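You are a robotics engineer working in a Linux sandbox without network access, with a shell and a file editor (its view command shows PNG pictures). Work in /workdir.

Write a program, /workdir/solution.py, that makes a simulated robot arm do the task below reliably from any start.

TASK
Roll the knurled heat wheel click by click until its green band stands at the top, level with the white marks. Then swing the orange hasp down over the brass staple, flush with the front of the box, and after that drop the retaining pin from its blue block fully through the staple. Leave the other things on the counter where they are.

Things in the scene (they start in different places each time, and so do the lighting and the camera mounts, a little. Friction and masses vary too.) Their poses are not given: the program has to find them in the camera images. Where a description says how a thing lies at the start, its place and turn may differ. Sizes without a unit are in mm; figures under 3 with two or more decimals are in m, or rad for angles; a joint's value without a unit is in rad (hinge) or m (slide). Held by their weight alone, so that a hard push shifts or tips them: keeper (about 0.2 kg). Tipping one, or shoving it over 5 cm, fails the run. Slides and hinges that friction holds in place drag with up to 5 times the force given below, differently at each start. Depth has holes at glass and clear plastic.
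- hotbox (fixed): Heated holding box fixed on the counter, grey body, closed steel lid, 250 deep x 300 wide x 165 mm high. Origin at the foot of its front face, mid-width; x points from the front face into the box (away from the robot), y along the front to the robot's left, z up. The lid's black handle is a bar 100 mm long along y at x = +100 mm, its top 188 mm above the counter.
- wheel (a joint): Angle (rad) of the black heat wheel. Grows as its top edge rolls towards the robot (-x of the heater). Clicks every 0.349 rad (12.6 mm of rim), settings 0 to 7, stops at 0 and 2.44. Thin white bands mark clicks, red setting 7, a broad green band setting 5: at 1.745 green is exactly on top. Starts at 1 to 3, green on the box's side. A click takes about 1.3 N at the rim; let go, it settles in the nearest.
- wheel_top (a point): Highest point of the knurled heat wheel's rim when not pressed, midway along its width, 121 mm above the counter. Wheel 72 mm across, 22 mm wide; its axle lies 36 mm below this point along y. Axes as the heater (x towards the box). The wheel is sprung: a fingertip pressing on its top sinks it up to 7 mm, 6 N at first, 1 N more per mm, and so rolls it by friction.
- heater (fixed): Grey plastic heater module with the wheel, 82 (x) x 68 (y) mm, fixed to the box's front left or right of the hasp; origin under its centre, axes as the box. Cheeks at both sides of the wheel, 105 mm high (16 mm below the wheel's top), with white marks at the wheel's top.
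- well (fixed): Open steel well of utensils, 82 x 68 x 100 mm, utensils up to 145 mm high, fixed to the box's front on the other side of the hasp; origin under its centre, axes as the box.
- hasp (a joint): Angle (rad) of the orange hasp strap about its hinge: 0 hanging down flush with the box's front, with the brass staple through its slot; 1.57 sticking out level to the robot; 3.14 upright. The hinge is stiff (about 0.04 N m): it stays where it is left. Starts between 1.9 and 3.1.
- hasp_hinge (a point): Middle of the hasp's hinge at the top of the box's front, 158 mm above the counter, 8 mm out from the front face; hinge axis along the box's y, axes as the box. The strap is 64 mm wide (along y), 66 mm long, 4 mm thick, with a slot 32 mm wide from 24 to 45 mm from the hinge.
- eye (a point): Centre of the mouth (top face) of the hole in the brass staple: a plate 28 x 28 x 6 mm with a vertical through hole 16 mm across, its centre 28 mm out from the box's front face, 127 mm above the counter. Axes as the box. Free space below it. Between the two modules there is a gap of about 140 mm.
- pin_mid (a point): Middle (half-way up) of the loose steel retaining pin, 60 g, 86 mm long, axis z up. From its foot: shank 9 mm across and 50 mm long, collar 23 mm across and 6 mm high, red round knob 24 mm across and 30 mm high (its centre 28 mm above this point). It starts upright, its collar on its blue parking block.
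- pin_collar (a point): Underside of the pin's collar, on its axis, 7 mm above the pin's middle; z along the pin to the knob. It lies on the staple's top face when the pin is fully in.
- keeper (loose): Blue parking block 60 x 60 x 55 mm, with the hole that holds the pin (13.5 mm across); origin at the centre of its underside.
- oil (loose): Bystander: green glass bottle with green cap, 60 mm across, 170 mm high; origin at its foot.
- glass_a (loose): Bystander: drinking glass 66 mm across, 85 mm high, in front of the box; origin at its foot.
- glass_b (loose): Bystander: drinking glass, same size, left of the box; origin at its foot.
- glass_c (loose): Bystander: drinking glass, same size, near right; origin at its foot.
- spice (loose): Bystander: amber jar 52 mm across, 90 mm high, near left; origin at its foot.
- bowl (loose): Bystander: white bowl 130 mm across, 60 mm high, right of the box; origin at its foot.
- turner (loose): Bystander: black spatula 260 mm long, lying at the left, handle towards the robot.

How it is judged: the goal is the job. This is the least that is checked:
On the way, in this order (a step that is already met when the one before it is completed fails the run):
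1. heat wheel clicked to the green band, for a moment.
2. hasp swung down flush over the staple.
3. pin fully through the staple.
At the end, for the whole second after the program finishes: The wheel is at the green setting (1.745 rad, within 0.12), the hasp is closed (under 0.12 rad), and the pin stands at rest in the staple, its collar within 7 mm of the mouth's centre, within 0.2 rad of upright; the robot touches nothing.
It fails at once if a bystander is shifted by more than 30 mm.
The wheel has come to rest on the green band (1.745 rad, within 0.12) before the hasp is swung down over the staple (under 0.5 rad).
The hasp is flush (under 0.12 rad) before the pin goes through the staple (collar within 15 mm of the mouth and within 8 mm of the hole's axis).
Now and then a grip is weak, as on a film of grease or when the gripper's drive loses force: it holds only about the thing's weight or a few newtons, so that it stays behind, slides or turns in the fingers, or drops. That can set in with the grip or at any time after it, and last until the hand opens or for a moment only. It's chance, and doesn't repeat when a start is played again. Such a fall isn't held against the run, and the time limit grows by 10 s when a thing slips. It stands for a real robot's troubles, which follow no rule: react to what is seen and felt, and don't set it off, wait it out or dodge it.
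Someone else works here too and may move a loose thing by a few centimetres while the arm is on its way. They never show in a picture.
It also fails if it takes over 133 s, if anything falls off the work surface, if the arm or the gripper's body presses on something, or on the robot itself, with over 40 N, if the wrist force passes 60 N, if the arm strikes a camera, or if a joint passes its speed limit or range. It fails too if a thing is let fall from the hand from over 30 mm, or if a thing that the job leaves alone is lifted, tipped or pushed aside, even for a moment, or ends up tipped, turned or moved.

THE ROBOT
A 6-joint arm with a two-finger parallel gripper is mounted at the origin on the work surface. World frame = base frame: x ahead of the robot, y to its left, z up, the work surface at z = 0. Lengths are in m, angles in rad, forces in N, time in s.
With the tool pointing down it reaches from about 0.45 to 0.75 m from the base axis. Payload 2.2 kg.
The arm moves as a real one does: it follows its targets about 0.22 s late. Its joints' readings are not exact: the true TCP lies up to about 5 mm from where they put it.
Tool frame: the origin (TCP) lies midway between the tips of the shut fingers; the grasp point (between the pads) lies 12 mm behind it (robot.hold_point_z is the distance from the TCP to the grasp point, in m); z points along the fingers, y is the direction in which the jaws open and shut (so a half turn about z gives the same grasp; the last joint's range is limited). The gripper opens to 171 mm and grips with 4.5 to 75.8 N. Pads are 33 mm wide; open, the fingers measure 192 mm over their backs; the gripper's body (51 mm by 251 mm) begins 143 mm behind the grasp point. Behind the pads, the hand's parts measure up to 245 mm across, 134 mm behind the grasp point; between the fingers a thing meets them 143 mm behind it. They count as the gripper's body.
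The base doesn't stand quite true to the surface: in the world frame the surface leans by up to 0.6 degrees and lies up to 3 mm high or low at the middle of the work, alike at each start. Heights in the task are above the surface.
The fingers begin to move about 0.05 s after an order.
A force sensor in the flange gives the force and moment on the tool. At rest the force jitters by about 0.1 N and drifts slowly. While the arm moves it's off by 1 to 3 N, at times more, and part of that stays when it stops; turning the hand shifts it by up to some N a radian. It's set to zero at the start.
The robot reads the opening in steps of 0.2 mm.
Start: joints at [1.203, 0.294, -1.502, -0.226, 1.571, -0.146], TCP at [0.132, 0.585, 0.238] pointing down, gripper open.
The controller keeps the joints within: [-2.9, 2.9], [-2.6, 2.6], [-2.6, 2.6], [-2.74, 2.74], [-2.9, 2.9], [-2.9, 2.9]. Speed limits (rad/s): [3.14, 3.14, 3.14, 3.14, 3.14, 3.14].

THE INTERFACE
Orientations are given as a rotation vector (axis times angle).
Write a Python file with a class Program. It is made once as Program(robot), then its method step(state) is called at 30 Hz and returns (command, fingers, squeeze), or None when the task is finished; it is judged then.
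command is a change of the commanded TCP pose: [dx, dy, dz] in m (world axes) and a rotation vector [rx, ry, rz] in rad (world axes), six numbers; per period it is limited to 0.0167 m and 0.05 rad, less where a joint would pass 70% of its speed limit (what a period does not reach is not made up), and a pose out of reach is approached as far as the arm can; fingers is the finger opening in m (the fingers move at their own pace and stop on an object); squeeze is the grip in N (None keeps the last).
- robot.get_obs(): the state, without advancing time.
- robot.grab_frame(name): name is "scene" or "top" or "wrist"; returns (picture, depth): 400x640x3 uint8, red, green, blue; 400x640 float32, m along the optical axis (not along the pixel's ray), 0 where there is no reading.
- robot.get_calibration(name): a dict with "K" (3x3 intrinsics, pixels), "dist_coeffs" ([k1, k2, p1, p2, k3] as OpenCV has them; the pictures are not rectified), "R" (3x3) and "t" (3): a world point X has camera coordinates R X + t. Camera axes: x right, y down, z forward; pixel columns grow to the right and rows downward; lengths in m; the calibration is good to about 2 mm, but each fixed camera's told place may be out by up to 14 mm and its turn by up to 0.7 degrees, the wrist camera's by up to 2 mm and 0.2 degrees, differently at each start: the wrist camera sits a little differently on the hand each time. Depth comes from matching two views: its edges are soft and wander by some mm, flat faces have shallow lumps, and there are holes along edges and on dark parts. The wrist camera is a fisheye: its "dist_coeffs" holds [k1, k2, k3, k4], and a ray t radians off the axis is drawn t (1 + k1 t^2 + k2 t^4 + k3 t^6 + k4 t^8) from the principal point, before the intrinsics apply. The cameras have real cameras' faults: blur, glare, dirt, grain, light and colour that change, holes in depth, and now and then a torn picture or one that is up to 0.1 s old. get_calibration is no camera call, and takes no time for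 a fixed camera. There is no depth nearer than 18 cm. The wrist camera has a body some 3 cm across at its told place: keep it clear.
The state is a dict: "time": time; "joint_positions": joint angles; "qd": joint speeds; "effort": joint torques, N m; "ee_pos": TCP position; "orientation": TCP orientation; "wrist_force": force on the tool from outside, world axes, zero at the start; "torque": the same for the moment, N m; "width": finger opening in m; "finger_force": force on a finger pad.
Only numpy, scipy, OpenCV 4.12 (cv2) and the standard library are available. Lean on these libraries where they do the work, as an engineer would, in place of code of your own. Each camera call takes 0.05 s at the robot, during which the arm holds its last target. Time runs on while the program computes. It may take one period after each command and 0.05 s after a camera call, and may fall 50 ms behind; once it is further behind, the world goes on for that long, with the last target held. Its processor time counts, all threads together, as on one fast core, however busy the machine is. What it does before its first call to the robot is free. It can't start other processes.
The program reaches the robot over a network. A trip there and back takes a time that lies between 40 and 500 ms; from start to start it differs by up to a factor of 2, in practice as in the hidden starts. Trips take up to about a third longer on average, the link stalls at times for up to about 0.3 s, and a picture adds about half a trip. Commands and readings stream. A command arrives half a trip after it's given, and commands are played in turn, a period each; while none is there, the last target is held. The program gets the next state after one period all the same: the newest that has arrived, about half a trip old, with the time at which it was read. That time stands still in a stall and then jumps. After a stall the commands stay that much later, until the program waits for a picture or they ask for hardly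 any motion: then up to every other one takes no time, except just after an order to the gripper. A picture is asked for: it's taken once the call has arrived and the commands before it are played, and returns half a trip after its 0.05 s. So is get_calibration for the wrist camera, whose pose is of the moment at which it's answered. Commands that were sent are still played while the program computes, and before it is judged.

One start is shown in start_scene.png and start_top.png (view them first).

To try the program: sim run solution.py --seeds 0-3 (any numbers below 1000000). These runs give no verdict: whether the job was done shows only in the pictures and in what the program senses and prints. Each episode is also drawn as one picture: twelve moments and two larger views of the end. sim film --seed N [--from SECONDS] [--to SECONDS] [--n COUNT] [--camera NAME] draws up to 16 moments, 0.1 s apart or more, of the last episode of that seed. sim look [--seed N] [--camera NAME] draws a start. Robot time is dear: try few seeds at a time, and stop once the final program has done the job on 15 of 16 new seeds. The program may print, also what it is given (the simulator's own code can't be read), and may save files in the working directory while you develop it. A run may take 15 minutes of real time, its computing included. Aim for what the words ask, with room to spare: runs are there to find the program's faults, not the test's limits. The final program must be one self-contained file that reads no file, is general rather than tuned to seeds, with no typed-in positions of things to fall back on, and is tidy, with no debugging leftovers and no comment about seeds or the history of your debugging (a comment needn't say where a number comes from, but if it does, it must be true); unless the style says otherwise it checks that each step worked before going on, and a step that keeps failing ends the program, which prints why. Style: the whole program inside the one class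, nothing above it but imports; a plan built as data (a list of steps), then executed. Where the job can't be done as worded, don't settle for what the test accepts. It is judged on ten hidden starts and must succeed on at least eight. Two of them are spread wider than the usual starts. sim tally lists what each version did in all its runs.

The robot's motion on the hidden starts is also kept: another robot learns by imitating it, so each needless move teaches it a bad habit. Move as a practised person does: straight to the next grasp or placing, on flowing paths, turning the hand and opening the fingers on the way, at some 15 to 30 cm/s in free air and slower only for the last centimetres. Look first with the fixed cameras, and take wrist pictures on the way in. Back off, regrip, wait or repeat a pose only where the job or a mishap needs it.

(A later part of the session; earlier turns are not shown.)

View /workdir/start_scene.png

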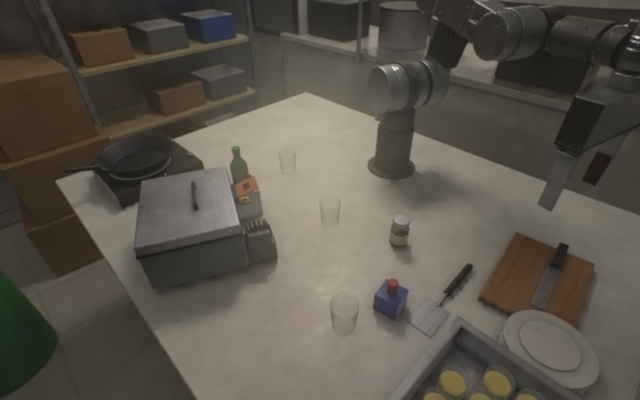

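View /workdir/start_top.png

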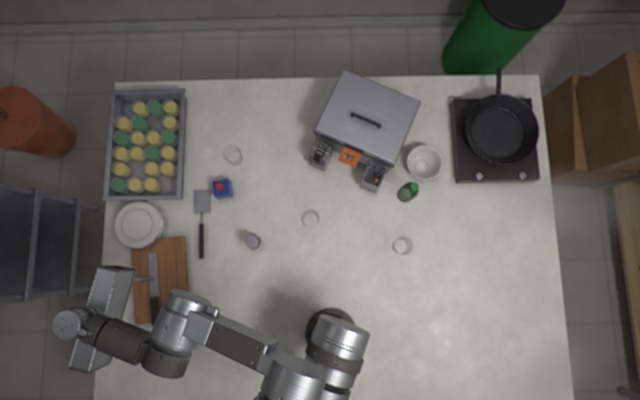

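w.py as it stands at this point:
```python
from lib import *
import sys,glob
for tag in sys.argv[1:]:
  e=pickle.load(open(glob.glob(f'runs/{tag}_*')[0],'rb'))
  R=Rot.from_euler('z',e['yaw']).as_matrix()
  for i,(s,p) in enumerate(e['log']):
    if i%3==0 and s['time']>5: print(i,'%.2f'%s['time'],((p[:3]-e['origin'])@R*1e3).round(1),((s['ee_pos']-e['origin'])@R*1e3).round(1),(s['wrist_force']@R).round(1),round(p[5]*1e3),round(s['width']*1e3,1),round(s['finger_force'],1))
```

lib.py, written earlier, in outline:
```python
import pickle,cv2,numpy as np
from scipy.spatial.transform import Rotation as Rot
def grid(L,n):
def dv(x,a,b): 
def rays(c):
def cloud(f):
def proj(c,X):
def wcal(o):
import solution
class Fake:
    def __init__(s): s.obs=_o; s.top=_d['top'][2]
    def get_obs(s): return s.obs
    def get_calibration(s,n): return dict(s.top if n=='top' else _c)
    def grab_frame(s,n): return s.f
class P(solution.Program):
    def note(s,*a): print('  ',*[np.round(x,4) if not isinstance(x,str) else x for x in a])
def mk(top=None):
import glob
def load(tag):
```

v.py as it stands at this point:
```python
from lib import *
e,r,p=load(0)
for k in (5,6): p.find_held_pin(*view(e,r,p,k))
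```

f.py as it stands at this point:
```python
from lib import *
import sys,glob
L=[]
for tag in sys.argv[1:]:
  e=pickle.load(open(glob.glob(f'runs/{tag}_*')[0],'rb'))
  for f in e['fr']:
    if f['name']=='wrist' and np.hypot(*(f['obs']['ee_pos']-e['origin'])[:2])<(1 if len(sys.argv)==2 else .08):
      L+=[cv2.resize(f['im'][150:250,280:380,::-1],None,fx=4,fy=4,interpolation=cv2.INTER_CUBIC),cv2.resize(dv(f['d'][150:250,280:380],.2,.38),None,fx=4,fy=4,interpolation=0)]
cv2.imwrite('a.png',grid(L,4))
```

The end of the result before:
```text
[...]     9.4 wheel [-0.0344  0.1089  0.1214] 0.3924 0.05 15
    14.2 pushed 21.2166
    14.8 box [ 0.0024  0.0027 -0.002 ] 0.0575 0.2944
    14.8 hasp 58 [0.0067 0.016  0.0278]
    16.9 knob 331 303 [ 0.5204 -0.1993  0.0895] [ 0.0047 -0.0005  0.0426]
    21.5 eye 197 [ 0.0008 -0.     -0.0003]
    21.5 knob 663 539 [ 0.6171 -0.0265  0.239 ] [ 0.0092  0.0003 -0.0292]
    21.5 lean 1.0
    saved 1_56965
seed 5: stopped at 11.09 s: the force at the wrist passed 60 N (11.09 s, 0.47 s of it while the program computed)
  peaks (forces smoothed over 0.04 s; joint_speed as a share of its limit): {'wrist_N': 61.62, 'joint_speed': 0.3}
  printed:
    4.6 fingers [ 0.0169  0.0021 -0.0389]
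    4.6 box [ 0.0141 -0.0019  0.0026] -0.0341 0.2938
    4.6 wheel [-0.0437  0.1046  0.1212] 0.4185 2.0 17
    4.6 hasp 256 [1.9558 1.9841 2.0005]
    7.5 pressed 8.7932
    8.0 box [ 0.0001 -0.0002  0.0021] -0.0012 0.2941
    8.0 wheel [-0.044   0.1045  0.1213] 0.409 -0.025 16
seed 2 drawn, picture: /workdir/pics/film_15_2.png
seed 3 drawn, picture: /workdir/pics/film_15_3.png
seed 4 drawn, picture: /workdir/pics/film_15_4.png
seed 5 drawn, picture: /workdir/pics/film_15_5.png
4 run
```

```bash
cd /workdir; sim film --seed 5 --from 9.5 --to 11.1 --n 8 --camera scene; sim film --seed 3 --from 13.4 --to 14.5 --n 8 --camera wrist; python3 w.py 1 | awk '$2>9 && $2<14.8'; cat > v.py <<'E'
from lib import *
L=[]
for t,ks in((1,(1,2,3)),(2,(1,2,3))):
  e,r,p=load(t)
  for k in ks:
    f=e['fr'][k];L+=[f['im'][:280,:,::-1],dv(f['d'][:280],.18,.45)]
cv2.imwrite('a.png',grid(L,2))
E
python3 v.py; python3 f.py 1 2;cp a.png b.png; python3 v.py
```

View /workdir/a.png

View /workdir/b.png

```text
picture: /workdir/pics/part_0_5.png
picture: /workdir/pics/part_1_3.png
198 9.53 [-55.9 104.1 171.2] [-56.8 104.1 169.6] [1.1 4.2 0.2] 0 0.5 0.0
201 9.64 [-52.1 104.  176.2] [-56.7 104.1 169.7] [1.  4.1 0.1] 3 0.5 0.0
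204 9.70 [-43.7 103.1 185.7] [-56.7 104.1 169.7] [1.1 4.2 0. ] 9 0.5 0.0
207 9.88 [-33.  100.9 195.6] [-56.7 104.1 169.8] [ 1.   4.3 -0.1] 15 0.5 0.0
210 9.97 [-21.   97.  203.3] [-56.7 104.1 169.8] [ 1.1  4.1 -0. ] 22 0.5 0.0
213 10.07 [ -8.3  91.4 208.5] [-56.7 104.1 169.9] [ 0.8  3.9 -0.6] 30 0.7 0.0
216 10.18 [  3.4  83.8 210.9] [-55.8 103.9 171.6] [ 0.5  4.1 -0.3] 36 2.6 0.0
219 10.27 [ 10.5  72.8 210.8] [-53.  103.5 175.3] [ 0.2  4.5 -1.2] 39 6.8 0.0
222 10.36 [ 12.8  58.8 209.3] [-47.5 103.  181.3] [ 0.6  4.7 -2.2] 40 12.6 0.0
225 10.47 [ 13.7  43.9 207.5] [-37.6 101.1 190.7] [ 0.4  3.9 -0.3] 40 19.8 0.0
228 10.57 [ 14.5  29.1 205.6] [-26.6  98.1 198.7] [ 0.9  3.8 -0.1] 40 27.0 0.0
231 10.66 [ 15.2  14.5 203.9] [-15.8  94.4 204.4] [0.3 4.6 0.2] 40 33.1 0.0
234 10.76 [ 13.5   3.1 203.7] [ -4.4  88.1 208.2] [ 1.   3.9 -0.4] 40 37.7 0.0
237 10.84 [  6.7  -1.9 205.9] [  2.8  81.2 209.2] [ 1.1  3.9 -0.1] 40 39.4 0.0
240 10.93 [ -3.4  -2.9 208.2] [  7.6  73.  209. ] [ 1.4  4.8 -0.8] 40 39.8 0.0
243 11.01 [-14.2  -3.5 208.1] [ 10.5  62.8 208.2] [1.  5.4 0.5] 40 40.1 0.0
246 11.17 [-24.7  -4.1 205.5] [ 13.2  40.2 206.1] [0.7 4.  0.6] 40 40.1 0.0
249 11.27 [-34.3  -4.7 200.5] [ 14.1  25.7 204.5] [1.5 4.  0.5] 40 40.1 0.0
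252 11.37 [-42.5  -5.2 193.4] [ 13.1  12.9 203. ] [ 0.5  4.5 -0.4] 40 40.1 0.0
255 11.47 [-48.9  -5.5 184.7] [  9.3   4.5 203.5] [ 1.9  3.3 -0.6] 40 40.1 0.0
258 11.56 [-53.2  -5.8 174.8] [  3.7   1.2 205.1] [ 2.3  4.5 -1.3] 40 40.1 0.5
261 11.63 [-55.5  -5.9 164.2] [ -2.2  -0.4 207. ] [ 2.7  4.1 -1.3] 40 40.1 0.4
264 11.70 [-56.2  -6.  153.3] [ -8.1  -1.7 208. ] [ 2.4  4.5 -0.8] 40 40.1 0.4
267 11.85 [-55.9  -5.9 142.4] [-22.5  -3.4 205.7] [1.5 3.6 0.9] 40 40.1 0.3
270 11.95 [-53.7  -5.8 131.8] [-31.6  -4.2 201.3] [1.4 4.1 1.6] 40 40.1 0.3
273 12.06 [-49.1  -5.5 122. ] [-40.2  -4.8 194.2] [0.8 4.3 0.5] 40 40.1 0.3
276 12.17 [-42.9  -5.2 114.1] [-46.8  -5.3 185.2] [1.3 4.3 1.4] 40 40.1 0.3
279 12.27 [-37.4  -4.9 109.6] [-50.7  -5.5 175.6] [2.  4.9 0.1] 40 40.1 0.2
282 12.35 [-33.5  -4.6 107.6] [-52.3  -5.7 167.8] [1.8 4.3 1.8] 40 40.1 0.2
285 12.45 [-30.3  -4.5 106.2] [-52.9  -5.9 157.6] [1.5 4.2 1.1] 40 40.1 0.7
288 12.57 [-27.3  -4.3 104.9] [-52.1  -6.3 145.4] [0.5 4.2 1.6] 40 40.1 0.6
291 12.67 [-25.3  -4.2 104.1] [-50.   -6.4 134.8] [0.9 4.4 1.4] 40 40.1 0.5
294 12.75 [-24.8  -4.1 103.9] [-47.   -6.2 126.6] [-1.3  4.4  1.3] 40 40.1 0.5
297 12.88 [-24.7  -4.1 103.9] [-41.5  -5.8 117.1] [0.3 4.4 0.7] 40 40.1 0.5
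300 12.97 [-24.7  -4.1 103.9] [-37.9  -5.8 112.7] [-0.4  3.9  1.3] 40 40.1 0.4
303 13.05 [-25.1  -4.2 103.9] [-35.   -5.3 109.4] [-0.7  4.2  0.8] 40 40.1 0.4
306 13.17 [-35.4  -4.8 105.1] [-30.5  -4.9 107.1] [-0.   3.8  0.2] 41 40.1 0.4
309 13.25 [-59.3  -6.1 111.8] [-28.2  -4.6 105.6] [-0.1  4.1  0.5] 44 40.1 0.4
312 13.31 [-81.1  -7.4 126. ] [-27.1  -4.4 104.7] [-0.2  4.4  0.7] 50 40.1 0.4
315 13.47 [-95.9  -8.2 142.2] [-25.9  -4.4 104. ] [-12.1   7.5  10.3] 57 40.1 6.3
318 13.55 [-104.    -8.7  155.1] [-25.8  -4.4 103.9] [-15.1   8.5  11.9] 63 39.8 7.6
321 13.65 [-108.6   -9.   164.2] [-25.9  -4.3 104. ] [-12.5   8.3  10.7] 67 40.1 6.8
324 13.77 [-111.2   -9.1  170.1] [-33.1  -3.6 104.1] [ 1.3  4.3 -1.8] 69 42.4 0.0
327 13.87 [-112.    -9.2  172. ] [-50.2  -4.5 107.8] [ 1.2  3.9 -3.3] 70 47.5 0.0
330 13.93 [-112.    -9.2  172. ] [-62.3  -5.7 115. ] [-0.1  4.2 -2. ] 70 52.0 0.0
333 14.06 [-112.    -9.2  172. ] [-81.8  -7.6 133.7] [ 0.5  5.1 -1.1] 70 60.1 0.0
336 14.17 [-112.1   -9.2  172. ] [-93.6  -8.6 148.9] [ 1.2  3.6 -0.2] 70 65.2 0.0
```

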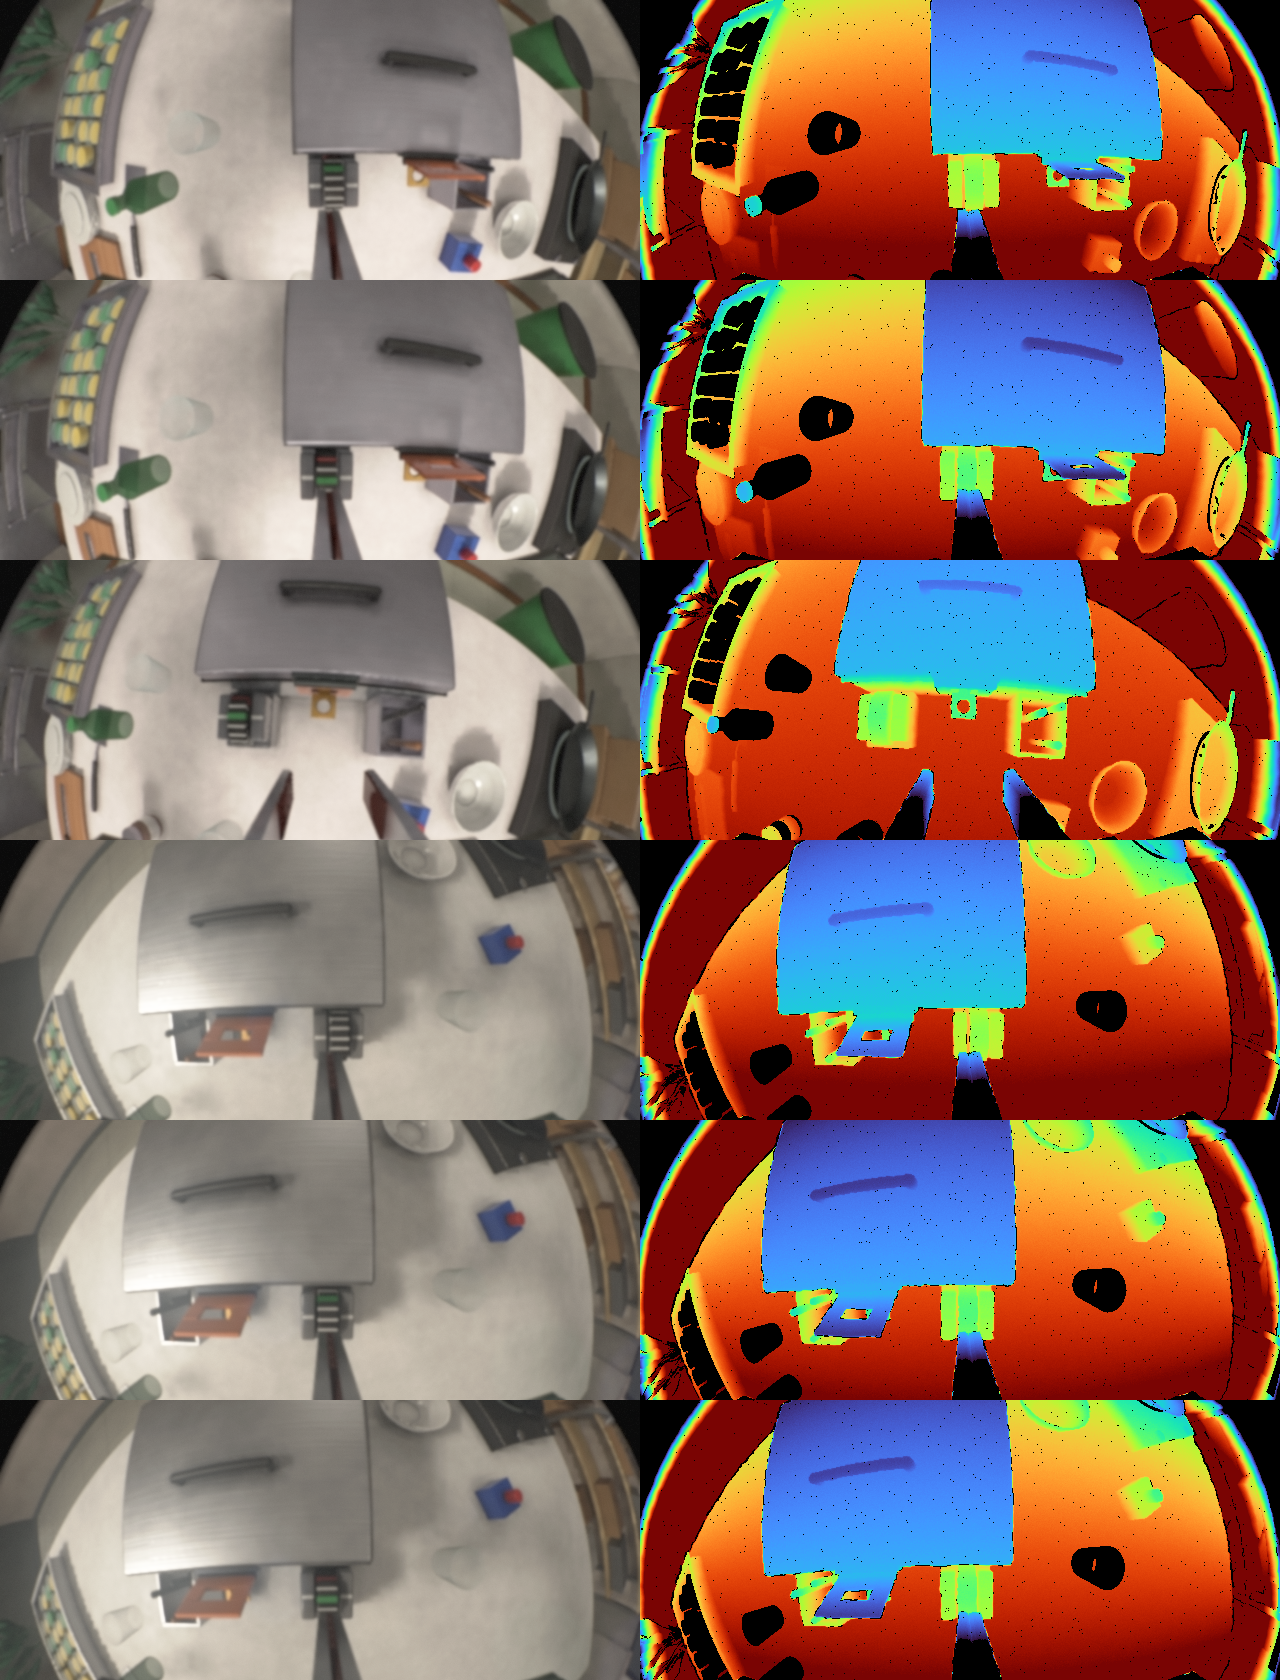

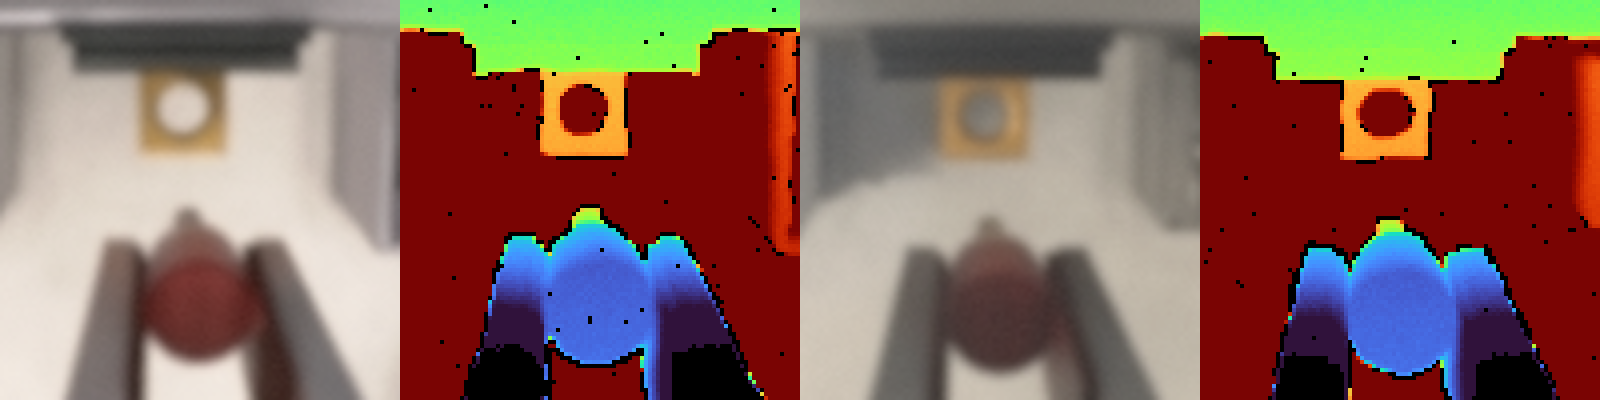

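View /workdir/pics/part_0_5.png

View /workdir/pics/part_1_3.png

```bash
cd /workdir; python3 w.py 2 | awk '$2>13.5 && $2<16.8'
```

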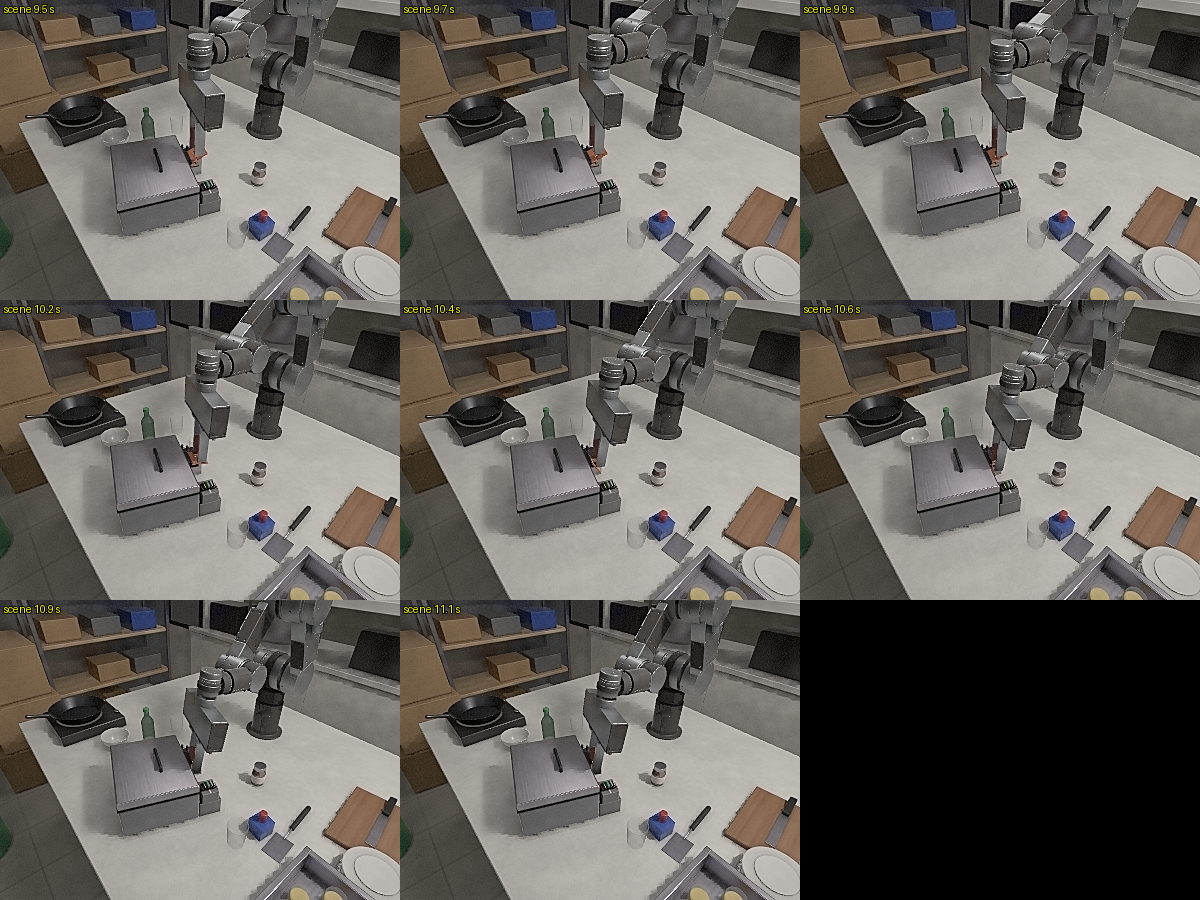

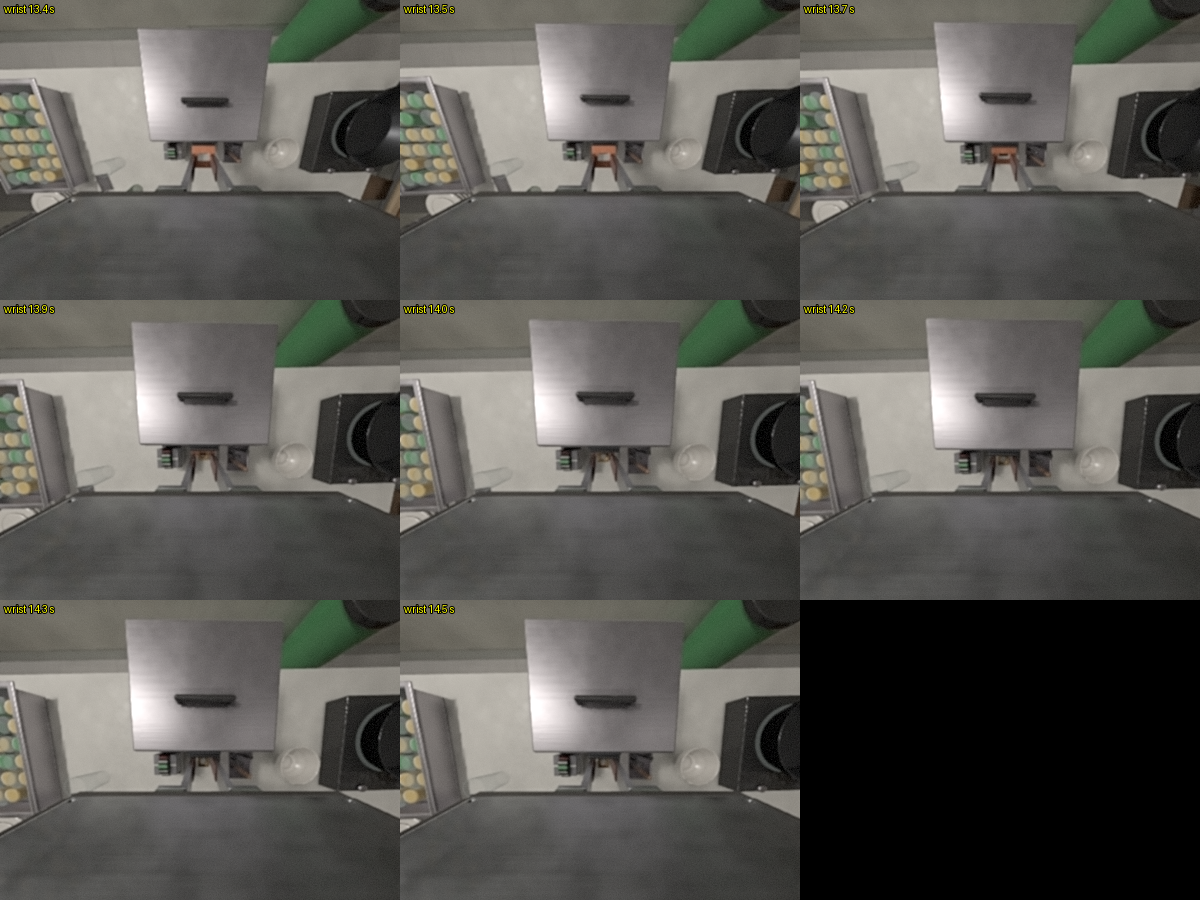

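```text
324 13.57 [-17.7  -1.4 204.4] [  4.6 -56.7 209.8] [-2.7 -2.2 -0.2] 40 40.1 0.0
327 13.68 [-27.7  -1.3 200.4] [  5.1 -39.8 207.8] [-1.7 -2.5 -0.2] 40 40.1 0.0
330 13.79 [-36.6  -1.3 194.3] [  5.2 -24.3 206.3] [-1.6 -2.7  0.2] 40 40.1 0.0
333 13.89 [-43.9  -1.3 186.3] [  2.6 -13.2 204.9] [-2.2 -1.5  0.1] 40 40.1 0.0
336 13.98 [-49.3  -1.3 176.9] [ -2.1  -6.6 204.9] [-1.5 -1.   0.2] 40 40.1 0.0
339 14.08 [-52.5  -1.3 166.5] [ -9.8  -4.  204.5] [ 3.1 -1.7 -1.8] 40 40.1 1.7
342 14.18 [-53.8  -1.3 155.7] [-18.1  -3.2 203.2] [ 2.2 -3.3 -0. ] 40 40.1 1.7
345 14.25 [-54.   -1.3 144.7] [-24.2  -2.6 200.9] [ 2.2 -3.1 -0.1] 40 40.1 1.6
348 14.36 [-52.7  -1.3 133.9] [-33.1  -2.  195.2] [ 2.4 -3.2  0.8] 40 40.1 1.5
351 14.48 [-49.2  -1.3 123.7] [-41.5  -1.5 185.9] [ 1.2 -3.4  2.1] 40 40.1 1.5
354 14.59 [-43.6  -1.3 114.7] [-46.3  -1.3 176.5] [ 0.  -2.6  3.1] 40 40.1 1.4
357 14.66 [-37.4  -1.3 108.6] [-47.9  -1.2 170.2] [ 0.  -2.3  3.8] 40 40.1 1.4
360 14.76 [-32.8  -1.3 105.7] [-49.1  -1.  159.9] [-0.  -3.6  3.9] 40 40.1 1.4
363 14.88 [-29.5  -1.3 104.2] [-48.1  -0.7 148.4] [ 0.1 -4.1  7.5] 40 40.1 3.1
366 15.00 [-26.3  -1.3 102.9] [-46.    0.3 137.3] [-2.7 -3.8  8.6] 40 40.1 2.8
369 15.09 [-23.8  -1.3 101.8] [-44.4   0.8 127.2] [-5.6 -2.3  7. ] 40 40.1 2.4
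372 15.17 [-22.6  -1.3 101.3] [-42.    0.8 119.9] [-5.5 -1.8  5.2] 40 40.1 2.1
375 15.25 [-22.4  -1.3 101.2] [-38.8   0.7 113.9] [-6.1 -2.   4.5] 40 40.1 2.5
378 15.37 [-22.4  -1.3 101.2] [-34.4   0.8 108.8] [-5.8 -1.3  5.3] 40 40.1 1.8
381 15.50 [-22.4  -1.3 101.2] [-30.3   0.3 104.6] [-6.4 -1.1  4.2] 40 40.1 1.7
384 15.60 [-27.6  -1.3 101.7] [-27.1  -0.1 102.8] [-6.1 -1.6  3.8] 40 40.1 1.7
387 15.68 [-48.8  -1.3 106.1] [-25.5  -0.4 101.7] [-5.6 -0.5  3.4] 42 40.1 1.7
390 15.77 [-72.3  -1.3 118. ] [-24.3  -0.6 100.9] [-6.1 -0.6  3.7] 47 40.1 1.6
393 15.88 [-89.6  -1.3 134.4] [-23.9  -0.5 100.7] [-14.7  -3.9  11.4] 55 40.1 5.7
396 16.00 [-99.7  -1.3 148.6] [-23.8  -0.5 100.7] [-15.   -4.1  11.4] 61 40.1 6.1
399 16.07 [-105.2   -1.3  158.9] [-24.9  -2.  100.7] [-0.5 -2.5 -0.1] 65 40.8 0.0
402 16.20 [-108.4   -1.3  166. ] [-40.6  -2.5 102.8] [-1.2 -2.7 -1.8] 68 45.2 0.0
405 16.30 [-109.8   -1.3  169.1] [-59.3  -2.3 111.1] [-2.2 -0.9 -0.5] 70 51.5 0.0
408 16.38 [-109.9   -1.3  169.4] [-73.5  -1.8 122.5] [-2.6 -2.9  0.4] 70 57.1 0.0
411 16.48 [-109.9   -1.3  169.4] [-86.5  -1.1 137.4] [-2.6 -3.   0.2] 70 62.7 0.0
414 16.59 [-109.9   -1.3  169.4] [-96.4  -0.9 150.8] [-2.1 -2.5  0.5] 70 67.1 0.0
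```

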